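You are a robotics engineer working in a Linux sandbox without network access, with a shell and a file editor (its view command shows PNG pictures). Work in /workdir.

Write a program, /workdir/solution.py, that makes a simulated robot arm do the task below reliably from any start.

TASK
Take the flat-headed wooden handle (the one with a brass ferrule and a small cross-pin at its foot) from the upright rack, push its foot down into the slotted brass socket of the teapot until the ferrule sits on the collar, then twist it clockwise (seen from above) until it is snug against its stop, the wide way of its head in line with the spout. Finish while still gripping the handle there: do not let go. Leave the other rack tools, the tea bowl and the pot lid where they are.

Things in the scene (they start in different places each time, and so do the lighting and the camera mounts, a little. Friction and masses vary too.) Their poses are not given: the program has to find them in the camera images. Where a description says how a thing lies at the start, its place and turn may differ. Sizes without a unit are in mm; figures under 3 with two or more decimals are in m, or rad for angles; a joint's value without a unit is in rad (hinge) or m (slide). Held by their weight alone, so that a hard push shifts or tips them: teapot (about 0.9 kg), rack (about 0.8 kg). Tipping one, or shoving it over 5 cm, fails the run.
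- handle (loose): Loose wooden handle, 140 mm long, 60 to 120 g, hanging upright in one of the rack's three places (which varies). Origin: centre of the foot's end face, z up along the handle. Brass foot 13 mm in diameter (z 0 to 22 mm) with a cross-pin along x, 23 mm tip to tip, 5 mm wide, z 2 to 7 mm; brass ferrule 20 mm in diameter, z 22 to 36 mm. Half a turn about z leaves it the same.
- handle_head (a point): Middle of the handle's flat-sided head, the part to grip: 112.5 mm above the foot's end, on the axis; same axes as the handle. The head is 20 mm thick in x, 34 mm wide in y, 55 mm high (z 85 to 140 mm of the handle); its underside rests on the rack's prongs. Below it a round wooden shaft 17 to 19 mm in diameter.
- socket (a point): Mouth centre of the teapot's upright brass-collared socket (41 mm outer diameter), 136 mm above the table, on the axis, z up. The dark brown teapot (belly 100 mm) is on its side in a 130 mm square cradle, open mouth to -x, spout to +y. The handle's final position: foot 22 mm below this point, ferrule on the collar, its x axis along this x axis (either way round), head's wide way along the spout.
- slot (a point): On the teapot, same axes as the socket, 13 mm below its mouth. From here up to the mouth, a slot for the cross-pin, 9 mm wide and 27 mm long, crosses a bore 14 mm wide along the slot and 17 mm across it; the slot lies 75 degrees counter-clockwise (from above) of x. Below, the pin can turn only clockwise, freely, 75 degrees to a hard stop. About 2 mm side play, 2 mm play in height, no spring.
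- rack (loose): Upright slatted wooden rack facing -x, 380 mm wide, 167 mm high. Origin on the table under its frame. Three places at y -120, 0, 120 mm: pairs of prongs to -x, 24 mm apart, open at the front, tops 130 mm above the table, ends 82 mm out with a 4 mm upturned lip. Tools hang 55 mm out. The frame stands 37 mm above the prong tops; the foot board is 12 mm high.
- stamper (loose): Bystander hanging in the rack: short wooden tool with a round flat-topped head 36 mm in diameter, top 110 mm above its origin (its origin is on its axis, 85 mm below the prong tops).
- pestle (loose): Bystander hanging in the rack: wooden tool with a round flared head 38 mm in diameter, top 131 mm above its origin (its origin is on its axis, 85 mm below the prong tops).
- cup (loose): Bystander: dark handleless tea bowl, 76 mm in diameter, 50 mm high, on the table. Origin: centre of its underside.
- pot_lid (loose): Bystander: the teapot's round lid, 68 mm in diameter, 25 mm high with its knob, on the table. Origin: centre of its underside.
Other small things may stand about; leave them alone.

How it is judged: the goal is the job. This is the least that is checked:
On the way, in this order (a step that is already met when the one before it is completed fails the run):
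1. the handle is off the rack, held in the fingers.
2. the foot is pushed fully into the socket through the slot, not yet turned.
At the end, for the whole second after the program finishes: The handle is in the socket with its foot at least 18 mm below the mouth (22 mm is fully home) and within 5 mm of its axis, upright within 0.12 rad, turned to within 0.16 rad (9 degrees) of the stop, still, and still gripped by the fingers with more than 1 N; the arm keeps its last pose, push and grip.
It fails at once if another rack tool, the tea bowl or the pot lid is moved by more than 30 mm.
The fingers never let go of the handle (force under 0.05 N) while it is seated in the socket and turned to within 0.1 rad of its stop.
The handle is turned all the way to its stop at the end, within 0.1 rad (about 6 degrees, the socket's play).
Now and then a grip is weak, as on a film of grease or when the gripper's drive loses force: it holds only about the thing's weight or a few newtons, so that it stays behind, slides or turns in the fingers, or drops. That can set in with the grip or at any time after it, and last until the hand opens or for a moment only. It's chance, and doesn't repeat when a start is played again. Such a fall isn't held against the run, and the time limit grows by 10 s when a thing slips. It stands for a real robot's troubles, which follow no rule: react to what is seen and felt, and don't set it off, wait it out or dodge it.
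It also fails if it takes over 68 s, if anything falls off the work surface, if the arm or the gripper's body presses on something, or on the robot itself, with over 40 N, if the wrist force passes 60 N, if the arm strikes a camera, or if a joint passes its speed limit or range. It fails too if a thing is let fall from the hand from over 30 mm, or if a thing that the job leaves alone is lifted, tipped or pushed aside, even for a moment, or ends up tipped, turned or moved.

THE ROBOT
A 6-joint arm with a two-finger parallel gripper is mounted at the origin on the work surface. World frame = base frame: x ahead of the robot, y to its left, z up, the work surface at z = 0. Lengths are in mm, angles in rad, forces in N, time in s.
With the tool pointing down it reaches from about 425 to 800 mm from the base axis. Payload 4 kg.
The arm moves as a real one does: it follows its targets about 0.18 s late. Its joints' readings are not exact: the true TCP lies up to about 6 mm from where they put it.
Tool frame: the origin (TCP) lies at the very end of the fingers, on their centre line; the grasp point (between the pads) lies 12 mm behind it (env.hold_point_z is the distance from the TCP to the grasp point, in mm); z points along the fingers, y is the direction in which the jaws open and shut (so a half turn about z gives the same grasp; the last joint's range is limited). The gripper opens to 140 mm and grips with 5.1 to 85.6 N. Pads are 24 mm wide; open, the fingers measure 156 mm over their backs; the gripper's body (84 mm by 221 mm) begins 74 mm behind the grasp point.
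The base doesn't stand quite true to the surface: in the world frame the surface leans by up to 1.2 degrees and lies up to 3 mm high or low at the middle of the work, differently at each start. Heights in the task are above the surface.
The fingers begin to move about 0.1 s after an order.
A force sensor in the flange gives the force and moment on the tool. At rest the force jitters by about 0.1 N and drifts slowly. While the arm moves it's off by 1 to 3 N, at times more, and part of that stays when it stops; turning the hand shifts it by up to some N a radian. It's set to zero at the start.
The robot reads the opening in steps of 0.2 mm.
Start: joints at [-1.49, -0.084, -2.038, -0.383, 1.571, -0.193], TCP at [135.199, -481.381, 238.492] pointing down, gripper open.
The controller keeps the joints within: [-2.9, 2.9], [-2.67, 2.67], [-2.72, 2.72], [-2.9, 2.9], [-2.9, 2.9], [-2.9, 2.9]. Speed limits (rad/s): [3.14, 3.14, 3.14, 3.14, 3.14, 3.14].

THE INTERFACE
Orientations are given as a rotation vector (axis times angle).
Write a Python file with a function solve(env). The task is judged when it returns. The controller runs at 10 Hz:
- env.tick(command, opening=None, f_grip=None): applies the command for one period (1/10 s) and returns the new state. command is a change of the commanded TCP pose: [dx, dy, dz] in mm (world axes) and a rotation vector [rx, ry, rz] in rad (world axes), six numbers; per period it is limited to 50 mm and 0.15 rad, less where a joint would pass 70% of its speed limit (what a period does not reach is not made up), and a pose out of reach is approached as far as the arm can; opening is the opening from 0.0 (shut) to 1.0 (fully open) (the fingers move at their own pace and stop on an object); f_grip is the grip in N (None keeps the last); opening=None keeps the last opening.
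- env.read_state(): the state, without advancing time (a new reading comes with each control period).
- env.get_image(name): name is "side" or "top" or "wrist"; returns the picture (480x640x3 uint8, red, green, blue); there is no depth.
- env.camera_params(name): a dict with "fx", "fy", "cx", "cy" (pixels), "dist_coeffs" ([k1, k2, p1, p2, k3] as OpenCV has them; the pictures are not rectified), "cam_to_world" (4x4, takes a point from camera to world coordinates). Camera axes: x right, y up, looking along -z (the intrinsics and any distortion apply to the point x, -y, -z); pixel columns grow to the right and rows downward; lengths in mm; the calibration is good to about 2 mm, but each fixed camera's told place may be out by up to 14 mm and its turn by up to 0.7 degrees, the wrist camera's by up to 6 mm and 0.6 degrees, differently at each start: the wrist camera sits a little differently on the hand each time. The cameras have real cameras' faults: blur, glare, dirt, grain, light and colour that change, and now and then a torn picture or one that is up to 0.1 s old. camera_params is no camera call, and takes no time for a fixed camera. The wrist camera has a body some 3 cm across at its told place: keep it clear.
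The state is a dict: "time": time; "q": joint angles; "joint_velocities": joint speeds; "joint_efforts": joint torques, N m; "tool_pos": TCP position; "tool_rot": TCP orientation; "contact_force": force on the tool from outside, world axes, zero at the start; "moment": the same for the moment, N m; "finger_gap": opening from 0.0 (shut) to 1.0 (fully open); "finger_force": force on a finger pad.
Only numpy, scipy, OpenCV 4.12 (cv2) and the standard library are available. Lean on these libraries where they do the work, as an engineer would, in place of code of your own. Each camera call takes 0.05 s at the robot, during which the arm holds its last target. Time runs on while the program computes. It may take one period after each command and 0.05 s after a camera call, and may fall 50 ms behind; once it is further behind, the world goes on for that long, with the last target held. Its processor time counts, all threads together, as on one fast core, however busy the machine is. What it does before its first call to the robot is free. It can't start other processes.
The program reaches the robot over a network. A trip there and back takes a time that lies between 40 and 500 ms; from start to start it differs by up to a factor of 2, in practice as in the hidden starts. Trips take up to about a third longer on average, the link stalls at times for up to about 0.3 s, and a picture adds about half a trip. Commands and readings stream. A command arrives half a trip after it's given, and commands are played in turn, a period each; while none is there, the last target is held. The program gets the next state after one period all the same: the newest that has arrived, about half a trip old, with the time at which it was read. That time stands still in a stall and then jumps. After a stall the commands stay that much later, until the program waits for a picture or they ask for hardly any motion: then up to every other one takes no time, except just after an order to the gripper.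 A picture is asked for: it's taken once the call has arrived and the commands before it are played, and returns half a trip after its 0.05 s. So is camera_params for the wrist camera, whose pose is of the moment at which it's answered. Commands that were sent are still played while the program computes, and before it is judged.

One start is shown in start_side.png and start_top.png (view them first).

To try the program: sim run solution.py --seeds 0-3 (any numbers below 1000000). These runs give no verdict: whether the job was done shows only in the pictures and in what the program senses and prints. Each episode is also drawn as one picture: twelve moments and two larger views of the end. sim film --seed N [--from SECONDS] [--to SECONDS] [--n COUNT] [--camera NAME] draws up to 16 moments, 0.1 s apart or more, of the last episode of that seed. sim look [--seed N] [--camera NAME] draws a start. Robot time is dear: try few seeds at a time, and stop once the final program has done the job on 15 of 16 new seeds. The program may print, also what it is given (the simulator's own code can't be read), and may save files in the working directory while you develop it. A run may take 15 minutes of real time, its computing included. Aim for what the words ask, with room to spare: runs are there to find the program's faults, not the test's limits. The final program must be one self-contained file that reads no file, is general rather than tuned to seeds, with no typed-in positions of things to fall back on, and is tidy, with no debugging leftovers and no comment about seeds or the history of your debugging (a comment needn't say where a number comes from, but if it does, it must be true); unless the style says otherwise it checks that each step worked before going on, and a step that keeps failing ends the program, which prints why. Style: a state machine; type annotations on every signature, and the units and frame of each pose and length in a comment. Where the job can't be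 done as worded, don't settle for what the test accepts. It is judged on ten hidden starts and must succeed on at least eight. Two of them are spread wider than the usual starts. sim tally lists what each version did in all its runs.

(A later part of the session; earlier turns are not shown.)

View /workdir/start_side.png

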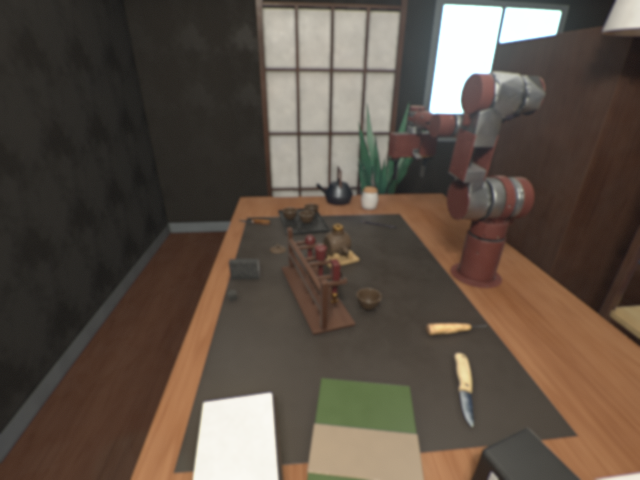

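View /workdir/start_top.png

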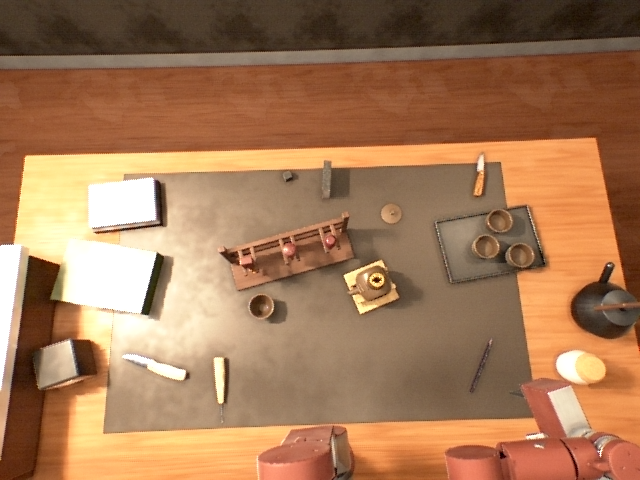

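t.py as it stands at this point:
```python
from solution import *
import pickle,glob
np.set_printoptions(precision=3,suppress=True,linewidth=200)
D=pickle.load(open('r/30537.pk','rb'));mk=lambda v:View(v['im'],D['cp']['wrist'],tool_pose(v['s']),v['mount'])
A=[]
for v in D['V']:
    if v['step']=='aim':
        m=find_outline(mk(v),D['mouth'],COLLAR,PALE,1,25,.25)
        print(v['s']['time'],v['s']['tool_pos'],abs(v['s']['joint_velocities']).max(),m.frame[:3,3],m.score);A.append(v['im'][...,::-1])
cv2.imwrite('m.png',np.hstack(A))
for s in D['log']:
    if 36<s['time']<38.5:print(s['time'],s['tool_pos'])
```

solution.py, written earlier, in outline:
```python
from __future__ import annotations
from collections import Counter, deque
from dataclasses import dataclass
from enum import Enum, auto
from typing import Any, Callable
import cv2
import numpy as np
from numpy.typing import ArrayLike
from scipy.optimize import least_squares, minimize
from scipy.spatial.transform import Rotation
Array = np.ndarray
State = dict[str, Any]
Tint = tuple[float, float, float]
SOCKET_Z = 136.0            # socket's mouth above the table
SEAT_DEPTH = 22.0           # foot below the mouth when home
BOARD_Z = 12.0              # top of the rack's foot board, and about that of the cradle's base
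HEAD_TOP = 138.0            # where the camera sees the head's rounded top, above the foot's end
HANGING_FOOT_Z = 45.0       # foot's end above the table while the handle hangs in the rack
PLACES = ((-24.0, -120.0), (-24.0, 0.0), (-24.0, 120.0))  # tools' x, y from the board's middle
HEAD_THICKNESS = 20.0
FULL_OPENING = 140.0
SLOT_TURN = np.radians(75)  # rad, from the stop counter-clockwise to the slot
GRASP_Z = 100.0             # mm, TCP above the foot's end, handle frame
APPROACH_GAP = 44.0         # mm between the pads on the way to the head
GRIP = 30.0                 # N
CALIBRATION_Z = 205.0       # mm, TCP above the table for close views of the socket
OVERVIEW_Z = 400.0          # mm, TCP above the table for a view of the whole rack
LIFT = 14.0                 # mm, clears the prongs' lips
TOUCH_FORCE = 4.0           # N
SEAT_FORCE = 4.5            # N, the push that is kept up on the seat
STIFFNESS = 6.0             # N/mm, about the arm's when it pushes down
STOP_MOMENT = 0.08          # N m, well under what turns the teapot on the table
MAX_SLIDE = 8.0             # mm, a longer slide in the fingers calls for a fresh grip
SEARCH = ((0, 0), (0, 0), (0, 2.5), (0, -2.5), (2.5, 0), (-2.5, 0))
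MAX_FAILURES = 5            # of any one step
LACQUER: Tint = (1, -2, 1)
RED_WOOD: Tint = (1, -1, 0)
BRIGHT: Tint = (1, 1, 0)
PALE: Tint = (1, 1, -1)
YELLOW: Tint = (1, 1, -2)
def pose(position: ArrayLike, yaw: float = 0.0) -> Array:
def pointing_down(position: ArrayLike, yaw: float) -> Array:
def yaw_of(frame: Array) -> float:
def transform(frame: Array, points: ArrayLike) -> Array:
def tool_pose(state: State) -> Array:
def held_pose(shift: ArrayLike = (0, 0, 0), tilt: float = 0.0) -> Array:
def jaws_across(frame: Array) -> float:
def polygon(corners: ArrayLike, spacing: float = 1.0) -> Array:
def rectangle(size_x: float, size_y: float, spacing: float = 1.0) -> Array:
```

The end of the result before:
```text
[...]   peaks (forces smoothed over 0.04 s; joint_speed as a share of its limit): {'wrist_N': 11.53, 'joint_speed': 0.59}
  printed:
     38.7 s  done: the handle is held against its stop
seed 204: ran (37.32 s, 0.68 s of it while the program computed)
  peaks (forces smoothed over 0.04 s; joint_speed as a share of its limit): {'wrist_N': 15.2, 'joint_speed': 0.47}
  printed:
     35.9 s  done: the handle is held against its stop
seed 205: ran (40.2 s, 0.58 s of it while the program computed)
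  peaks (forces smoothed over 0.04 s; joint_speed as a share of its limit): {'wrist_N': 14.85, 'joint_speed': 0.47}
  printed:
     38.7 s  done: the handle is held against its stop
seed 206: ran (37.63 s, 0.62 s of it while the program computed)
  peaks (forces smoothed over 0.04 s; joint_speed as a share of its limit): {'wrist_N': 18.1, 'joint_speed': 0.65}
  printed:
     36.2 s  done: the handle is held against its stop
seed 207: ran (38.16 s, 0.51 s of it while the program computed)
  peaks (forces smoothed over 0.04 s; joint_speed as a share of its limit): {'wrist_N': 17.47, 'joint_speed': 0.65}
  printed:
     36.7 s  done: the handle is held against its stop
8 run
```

```bash
cd /workdir; sim run solution.py --seeds 208-215 | grep -v drawn; python3 -c "
import cv2,numpy as np,glob
A=[cv2.imread(glob.glob(f'pics/film_*_{k}.png')[0])[675:] for k in range(200,216)]
A=[np.hstack([a[60:360,170:430],a[70:370,690:1070]]) for a in A]+[np.zeros((300,640,3),'u1')]*2
cv2.imwrite('m.png',np.vstack([np.hstack(A[i:i+3]) for i in range(0,18,3)]))"; sim tally solution.py
```

View /workdir/m.png

```text
seed 208: ran (39.65 s, 0.6 s of it while the program computed)
  peaks (forces smoothed over 0.04 s; joint_speed as a share of its limit): {'wrist_N': 18.19, 'joint_speed': 0.45}
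  printed:
     38.1 s  done: the handle is held against its stop
seed 209: ran (37.89 s, 0.68 s of it while the program computed)
  peaks (forces smoothed over 0.04 s; joint_speed as a share of its limit): {'wrist_N': 14.82, 'joint_speed': 0.44}
  printed:
     36.5 s  done: the handle is held against its stop
seed 210: ran (39.18 s, 0.63 s of it while the program computed)
  peaks (forces smoothed over 0.04 s; joint_speed as a share of its limit): {'wrist_N': 18.13, 'joint_speed': 0.56}
  printed:
     37.7 s  done: the handle is held against its stop
seed 211: ran (40.44 s, 0.63 s of it while the program computed)
  peaks (forces smoothed over 0.04 s; joint_speed as a share of its limit): {'wrist_N': 15.56, 'joint_speed': 0.48}
  printed:
     39.0 s  done: the handle is held against its stop
seed 212: ran (39.63 s, 0.6 s of it while the program computed)
  peaks (forces smoothed over 0.04 s; joint_speed as a share of its limit): {'wrist_N': 15.13, 'joint_speed': 0.62}
  printed:
     38.1 s  done: the handle is held against its stop
seed 213: ran (52.43 s, 0.53 s of it while the program computed)
  peaks (forces smoothed over 0.04 s; joint_speed as a share of its limit): {'wrist_N': 16.47, 'joint_speed': 0.57}
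  printed:
     16.9 s  MEASURE_HANDLE failed: the views of the head disagree
     27.6 s  GRASP failed: the grip is weak
     50.9 s  done: the handle is held against its stop
seed 214: ran (42.08 s, 0.62 s of it while the program computed)
  peaks (forces smoothed over 0.04 s; joint_speed as a share of its limit): {'wrist_N': 11.5, 'joint_speed': 0.6}
  printed:
     32.3 s  INSERT failed: the foot stops at a depth of 17 mm
     40.7 s  done: the handle is held against its stop
seed 215: ran (40.99 s, 0.62 s of it while the program computed)
  peaks (forces smoothed over 0.04 s; joint_speed as a share of its limit): {'wrist_N': 19.7, 'joint_speed': 0.58}
  printed:
     39.5 s  done: the handle is held against its stop
8 run
version 1, probe.py: 2 runs, on seeds 0-1; peak wrist force 0 N, highest fall 0 mm, largest shift of a thing to be left alone 0 mm
version 2, c1.py: 3 runs, on seeds 0-2; peak wrist force 3 N, highest fall 0 mm, largest shift of a thing to be left alone 0 mm
version 3, c2.py: 1 runs, on seeds 3; peak wrist force 10 N, highest fall 0 mm, largest shift of a thing to be left alone 0 mm
version 4, dev.py: 6 runs, on seeds 4-9; peak wrist force 18 N, highest fall 90 mm, largest shift of a thing to be left alone 0 mm
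version 5, dev.py: 6 runs, on seeds 6-11; peak wrist force 16 N, highest fall 0 mm, largest shift of a thing to be left alone 0 mm
version 6, dev.py: 1 runs, on seeds 12; peak wrist force 40 N, highest fall 0 mm, largest shift of a thing to be left alone 0 mm
version 7, dev.py: 1 runs, on seeds 13; peak wrist force 16 N, highest fall 0 mm, largest shift of a thing to be left alone 0 mm
version 8, dev.py: 3 runs, on seeds 14-16; peak wrist force 5 N, highest fall 166 mm, largest shift of a thing to be left alone 8 mm
version 9, dev.py: 1 runs, on seeds 17; peak wrist force 19 N, highest fall 0 mm, largest shift of a thing to be left alone 0 mm
version 10, solution.py: 8 runs, on seeds 100-107; peak wrist force 16 N, highest fall 0 mm, largest shift of a thing to be left alone 0 mm
version 11, dev.py: 1 runs, on seeds 105; peak wrist force 15 N, highest fall 0 mm, largest shift of a thing to be left alone 0 mm
version 12, solution.py as it stands: 16 runs, on seeds 200-215; peak wrist force 20 N, highest fall 0 mm, largest shift of a thing to be left alone 12 mm
```

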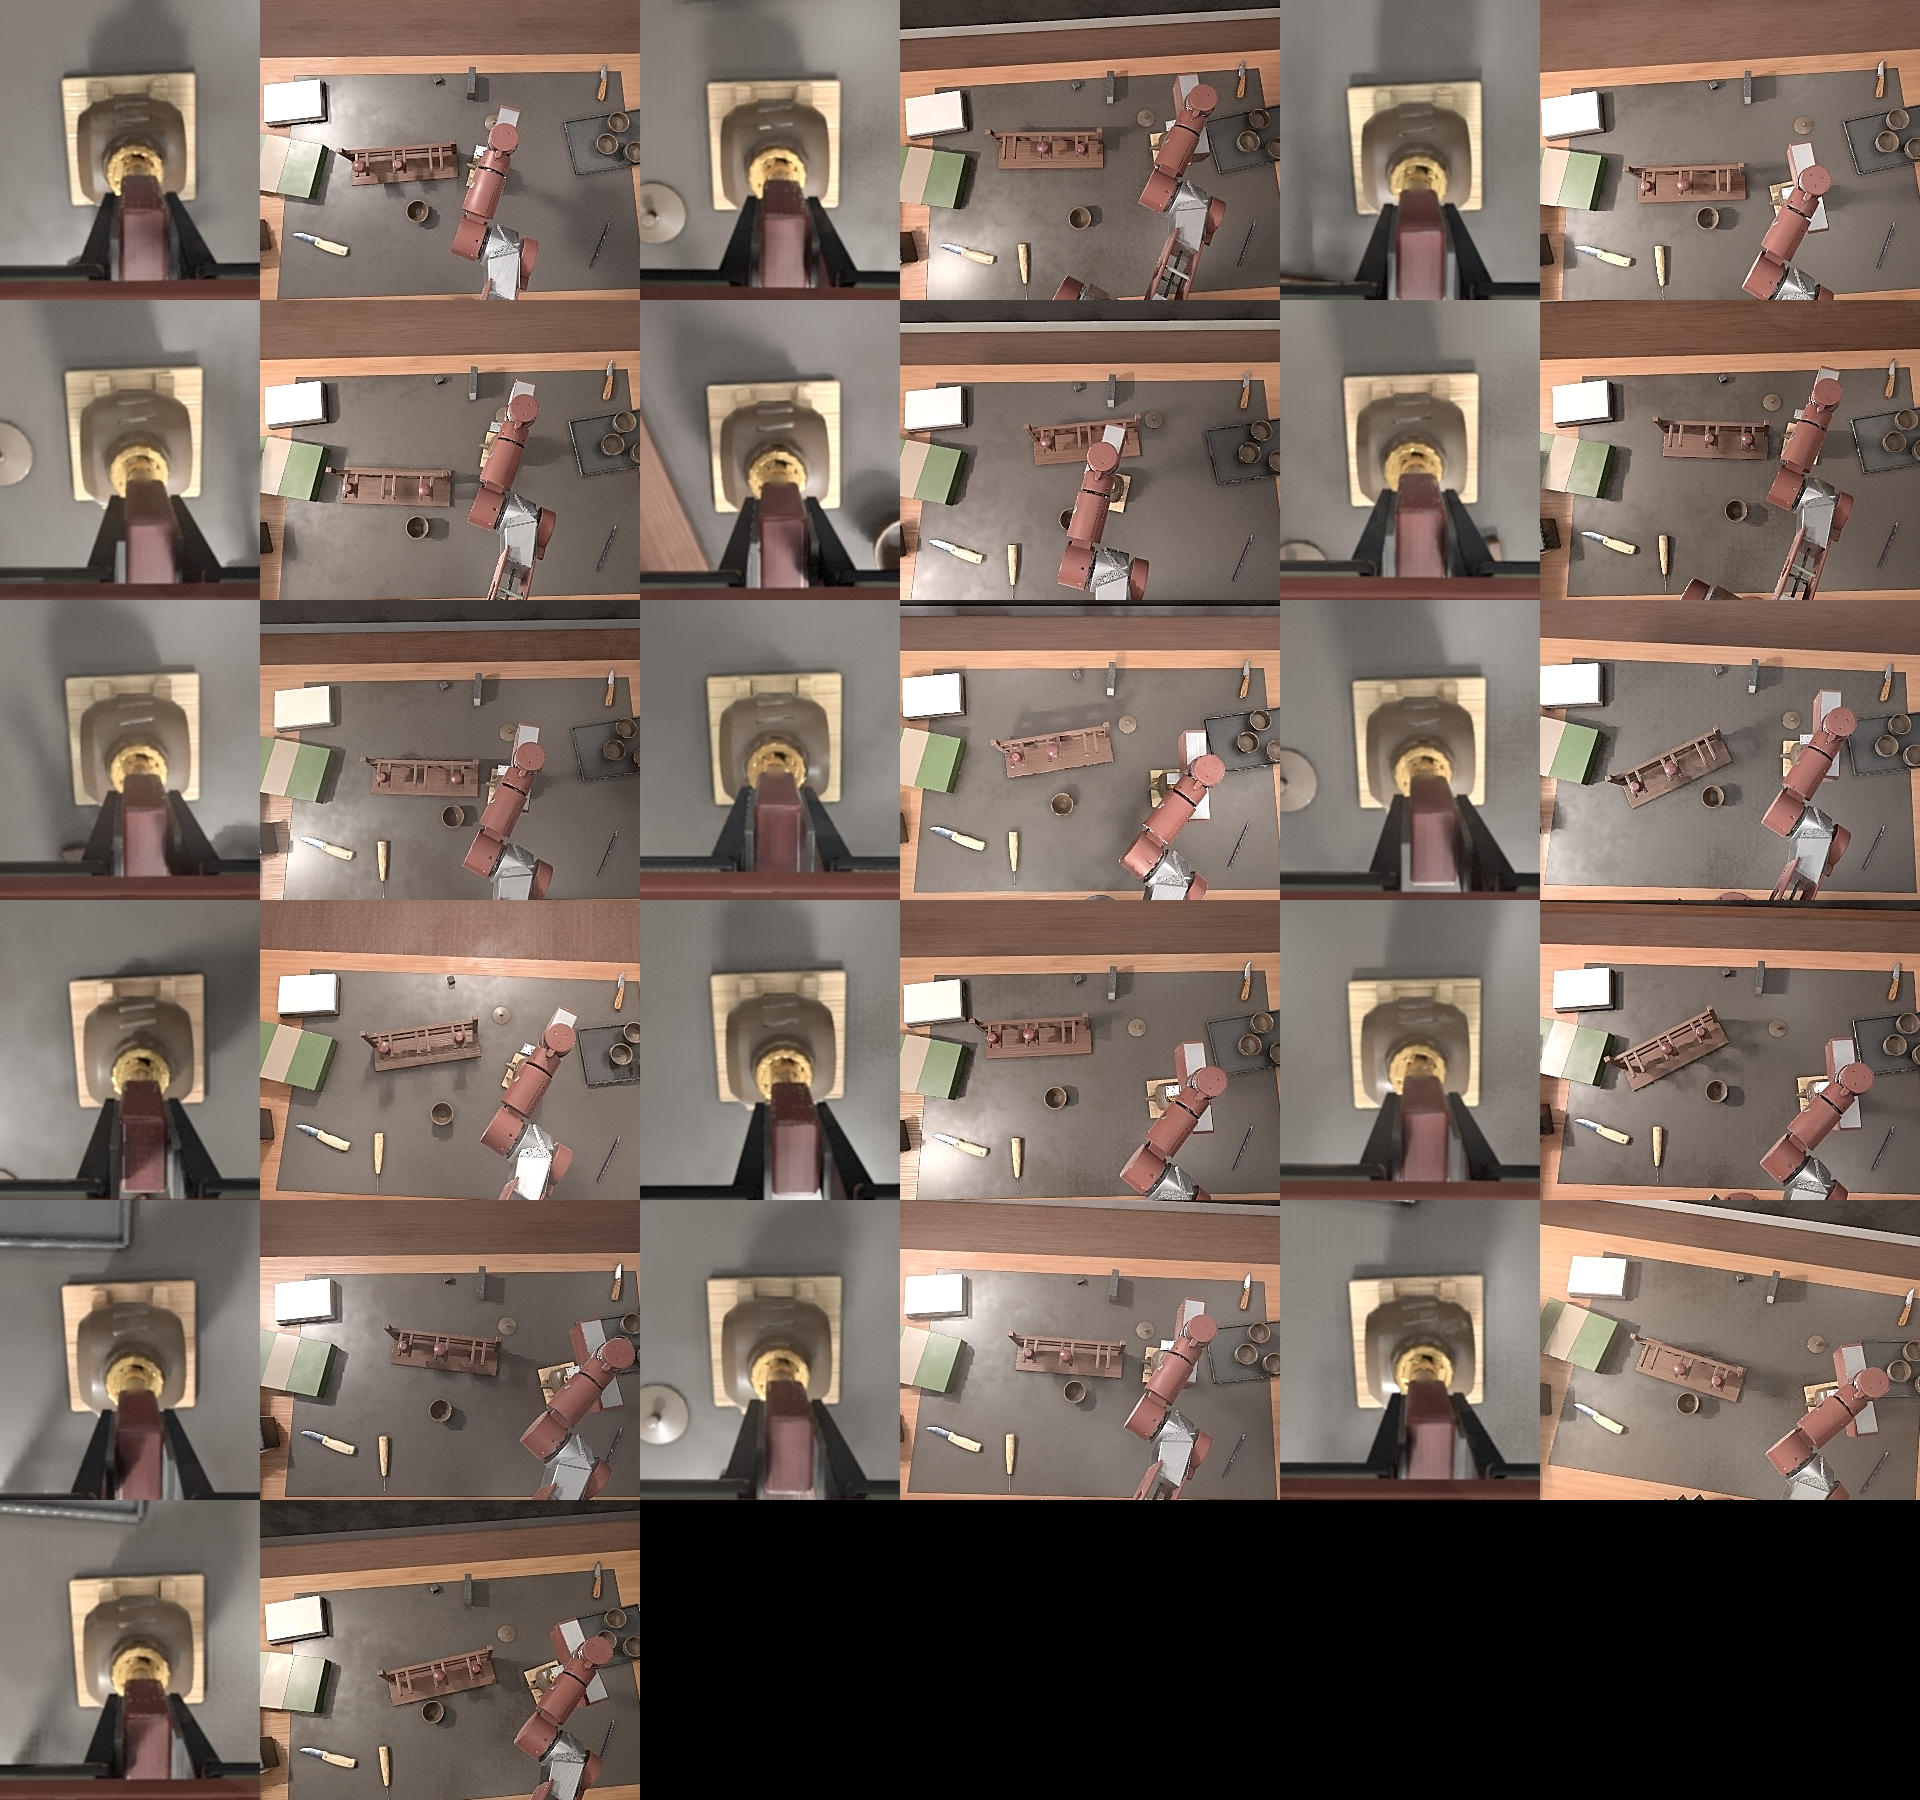

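```bash
cd /workdir; for s in $(seq 200 215); do sim film --seed $s --from 0 --to 60 --n 2 --camera top; done > films.txt; cat films.txt | head -3; python3 -c "
import cv2
print(cv2.imread(open('films.txt').readline().split()[-1]).shape)"
```

```text
picture: /workdir/pics/part_1_200.png
picture: /workdir/pics/part_2_201.png
picture: /workdir/pics/part_3_202.png
(450, 1200, 3)
```

```bash
cd /workdir; python3 -c "
import cv2,numpy as np
A=[]
for l in open('films.txt'):
    im=cv2.imread(l.split()[-1]);a,b=im[:,:600],im[:,600:]
    d=np.clip(cv2.absdiff(a,b).astype(int)*3+a//4,0,255).astype('u1')[120:380,40:520].copy()
    cv2.putText(d,l[-8:-5],(5,20),0,.7,(0,255,0),2);A.append(d)
cv2.imwrite('m.png',np.vstack([np.hstack(A[i:i+4]) for i in range(0,16,4)]))"
```

View /workdir/m.png

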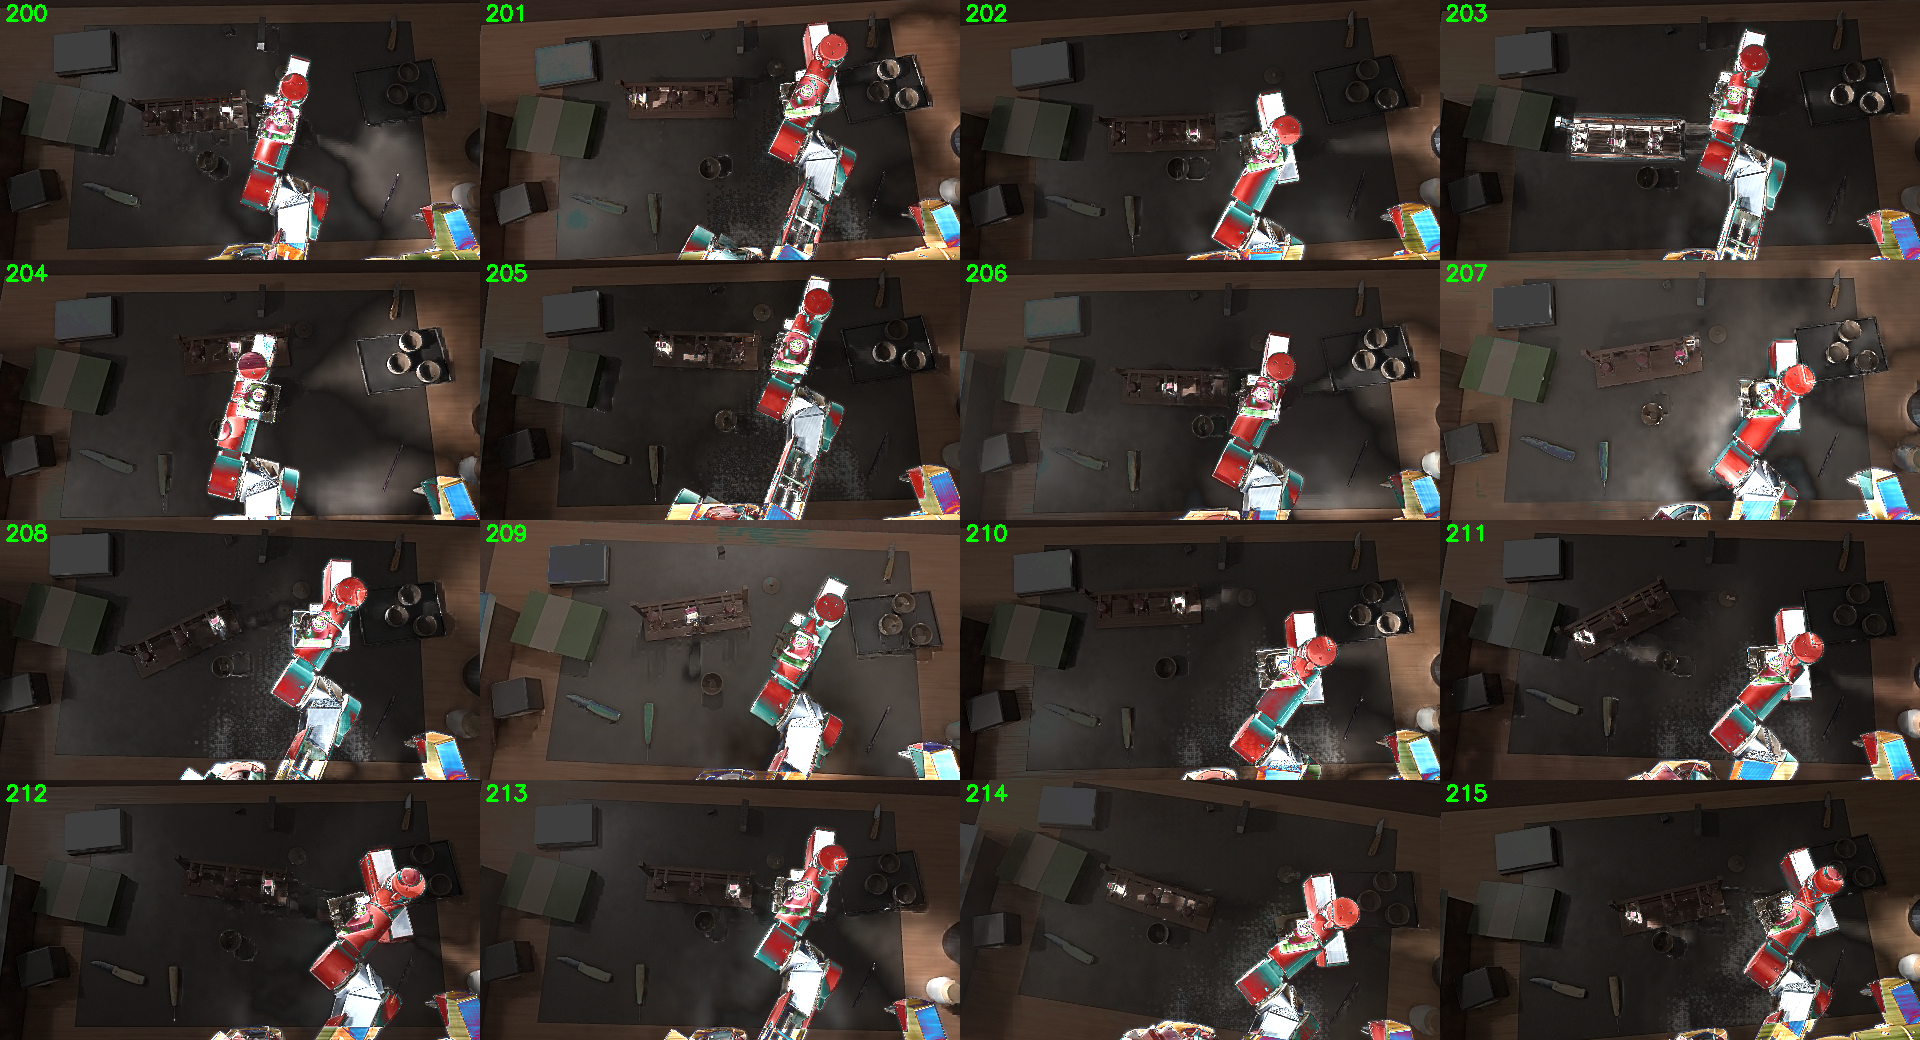

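```bash
cd /workdir; sim film --seed 203 --from 17.5 --to 23.5 --n 16 --camera wrist
```

```text
picture: /workdir/pics/part_17_203.png
```

View /workdir/pics/part_17_203.png

```bash
cd /workdir; cat solution.py harness.py > dev.py; sim run dev.py --seeds 203; sim tally | tail -1; cat > t.py <<'E'
from solution import *
import pickle,glob,os
np.set_printoptions(precision=2,suppress=True,linewidth=200)
D=pickle.load(open(max(glob.glob('r/*'),key=os.path.getmtime),'rb'))
print(np.degrees(yaw_of(D['board'])),np.degrees(yaw_of(D['head'])),np.linalg.inv(D['board'])@D['head'][:,3])
for s in [s for s in D['log'] if s['step'] in('grasp','withdraw')][12:]:print(round(s['time'],2),s['step'],transform(np.linalg.inv(D['board']),s['tool_pos']),s['contact_force'],s['moment'],round(s['finger_force']))
A=[v['im'][...,::-1] for v in D['V'] if v['step'] in('pick_out_handle','measure_handle','grasp')]
cv2.imwrite('m.png',np.vstack([np.hstack(A[:3]),np.hstack(A[-3:])]))
E
python3 t.py
```

View /workdir/m.png

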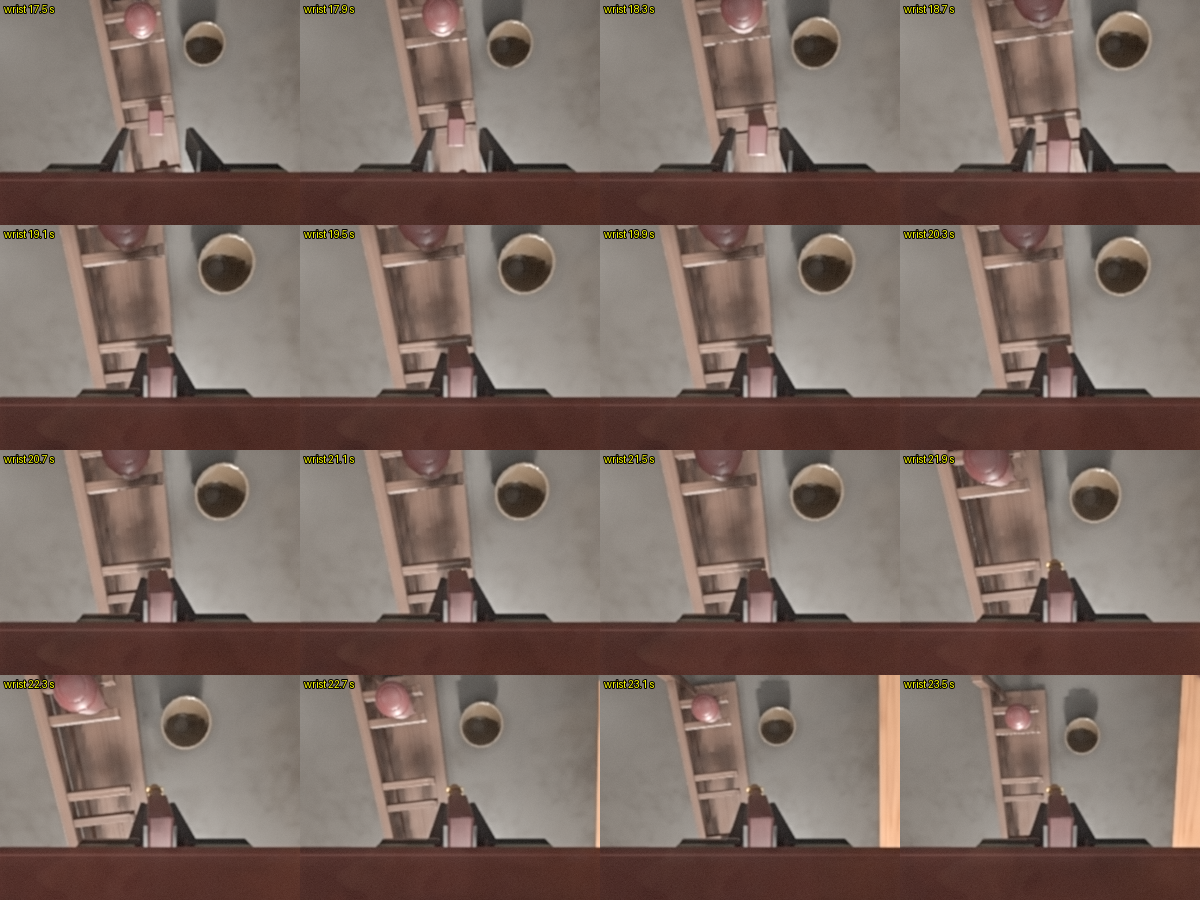

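```text
seed 203: ran (40.53 s, 0.65 s of it while the program computed)
  peaks (forces smoothed over 0.04 s; joint_speed as a share of its limit): {'wrist_N': 10.87, 'joint_speed': 0.59}
  printed:
    [0.1] survey 0.76[465. 250.]-4 0.73[ 585. -115.]-12 
    [10.7] measure_socket 0.91 0.79 0.61 0.80 0.81 S[ 588.2  -130.08  133.72] mis0.23 
    [13.5] pick_out_handle 0.63 0.29 0.60 0.55 0.35 0.29 0.53 
    [17.2] measure_handle 0.48 0.23 0.55 0.22 H[440.23 246.01 166.88] mis1.00 
    [21.1] grasp behind=False 
    [23.0] withdraw 
    [28.6] aim slide-3.0 0.75[ 1.2  -2.35] foot[ 2.42 -1.2  96.97] 0.72[ 0.78 -0.33] 
    [34.0] insert foot@[  0.3   -1.24 -26.63] yaw0.0 Fz8.0 Mz-0.06 ff29.9 sl-3.0
    [39.0] twist 0.78[ 1.95 -2.65] foot@[  0.07  -0.01 -26.68] yaw-77.4 Fz3.1 Mz0.20 ff29.9 sl-3.0
     39.0 s  done: the handle is held against its stop
    key 33627
seed 203 drawn, picture: /workdir/pics/film_50_203.png
1 run
version 13, dev.py: 1 runs, on seeds 203; peak wrist force 11 N, highest fall 0 mm, largest shift of a thing to be left alone 13 mm
-2.295590089296503 -10.296110654303131 [-26.22   6.04 154.88   1.  ]
18.52 grasp [-25.93   6.16 149.47] [-1.59  0.61 -0.85] [-0.03 -0.01  0.02] 0
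18.62 grasp [-25.98   6.12 139.96] [-0.99  1.57 -0.28] [-0.04  0.    0.03] 0
18.73 grasp [-26.14   6.06 130.81] [-1.45  1.62 -0.15] [-0.03 -0.02  0.03] 0
18.82 grasp [-26.35   5.97 123.32] [-0.55  1.12 -0.2 ] [-0.02 -0.03  0.02] 0
18.91 grasp [-26.47   5.92 119.4 ] [-0.59  1.1  -0.14] [-0.02 -0.    0.01] 0
19.02 grasp [-25.84   8.03 119.1 ] [-5.52  2.95  7.79] [0.48 1.24 0.05] 4
19.12 grasp [-24.56   7.06 119.16] [-2.12  2.12  7.09] [ 0.51  0.22 -0.03] 34
19.23 grasp [-24.52   7.11 119.15] [-2.85  1.36  7.16] [0.25 0.58 0.03] 33
19.32 grasp [-24.52   7.12 119.16] [-3.04  1.16  7.04] [0.19 0.53 0.03] 33
19.43 grasp [-24.53   7.12 119.16] [-2.63  1.34  6.79] [0.15 0.48 0.04] 33
19.82 grasp [-24.54   7.13 119.17] [-2.35  1.19  6.84] [0.12 0.45 0.02] 33
19.95 grasp [-24.53   7.13 119.17] [-2.57  1.39  6.7 ] [0.14 0.43 0.01] 33
20.06 grasp [-24.54   7.13 119.17] [-2.41  1.19  6.5 ] [0.14 0.43 0.01] 33
20.15 grasp [-24.72   7.02 119.29] [1.98 2.98 2.1 ] [ 0.56 -0.68 -0.06] 33
20.24 grasp [-26.28   5.92 119.4 ] [ 1.28  2.14 -1.72] [ 0.08 -0.58  0.06] 30
20.35 grasp [-27.05   5.47 122.41] [-0.43  1.4  -1.55] [-0.05 -0.03  0.02] 30
20.46 grasp [-26.51   5.66 126.99] [-1.08  0.93 -1.29] [-0.04  0.01  0.  ] 30
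20.55 grasp [-26.26   5.96 129.55] [-1.26  1.26 -1.4 ] [-0.01 -0.    0.02] 30
20.66 grasp [-26.33   5.89 130.38] [-1.05  0.97 -1.42] [-0.01  0.02  0.03] 30
20.74 grasp [-26.4    5.76 130.41] [-0.72  0.95 -1.63] [-0.02  0.    0.02] 30
21.17 withdraw [-26.22   5.9  130.81] [-0.73  1.31 -1.71] [-0.02  0.    0.01] 30
21.28 withdraw [-26.21   5.94 130.84] [-0.91  1.03 -1.63] [-0.02  0.01  0.02] 30
21.38 withdraw [-26.27   5.9  131.07] [-0.88  1.06 -1.94] [-0.04  0.01  0.03] 30
21.48 withdraw [-27.33   6.01 132.1 ] [-0.3   1.76 -1.9 ] [-0.02 -0.06  0.02] 30
21.57 withdraw [-31.33   5.91 132.76] [-0.62  1.07 -1.58] [-0.02 -0.02  0.02] 30
21.68 withdraw [-37.19   6.11 134.58] [-0.82  1.29 -0.95] [ 0.02 -0.01  0.02] 30
21.75 withdraw [-42.07   6.05 136.22] [-0.56  1.01 -0.76] [-0.03 -0.02  0.01] 30
21.87 withdraw [-51.17   6.15 139.01] [-0.47  1.68 -1.3 ] [-0.01  0.02  0.02] 30
21.98 withdraw [-59.61   6.37 141.82] [-2.09  0.87 -1.04] [-0.01  0.09  0.04] 30
22.08 withdraw [-63.38   6.13 143.07] [-0.3   0.58 -1.78] [-0.04 -0.04  0.02] 30
22.18 withdraw [-67.56   6.14 143.82] [-0.41  1.44 -1.32] [0.01 0.04 0.02] 30
22.28 withdraw [-70.14   6.03 144.82] [-1.17  1.63 -1.97] [-0.02  0.04  0.03] 30
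22.38 withdraw [-71.49   5.64 146.65] [-0.27  1.01 -1.61] [-0.06  0.04  0.01] 30
22.48 withdraw [-72.18   5.48 152.37] [-0.61  0.99 -3.45] [-0.02  0.02  0.03] 30
22.57 withdraw [-71.71   5.72 162.08] [ 0.08  1.18 -2.38] [0.   0.02 0.02] 30
22.67 withdraw [-71.64   5.77 175.09] [-1.16  1.72 -1.63] [-0.    0.    0.03] 30
22.77 withdraw [-71.42   5.89 191.85] [-1.11  1.22 -1.23] [-0.01 -0.    0.02] 30
22.88 withdraw [-71.26   5.98 208.43] [-2.03  1.05 -1.47] [-0.02 -0.01  0.01] 30
22.98 withdraw [-71.17   6.03 224.93] [0.05 1.2  0.02] [-0.01  0.01  0.03] 30
```

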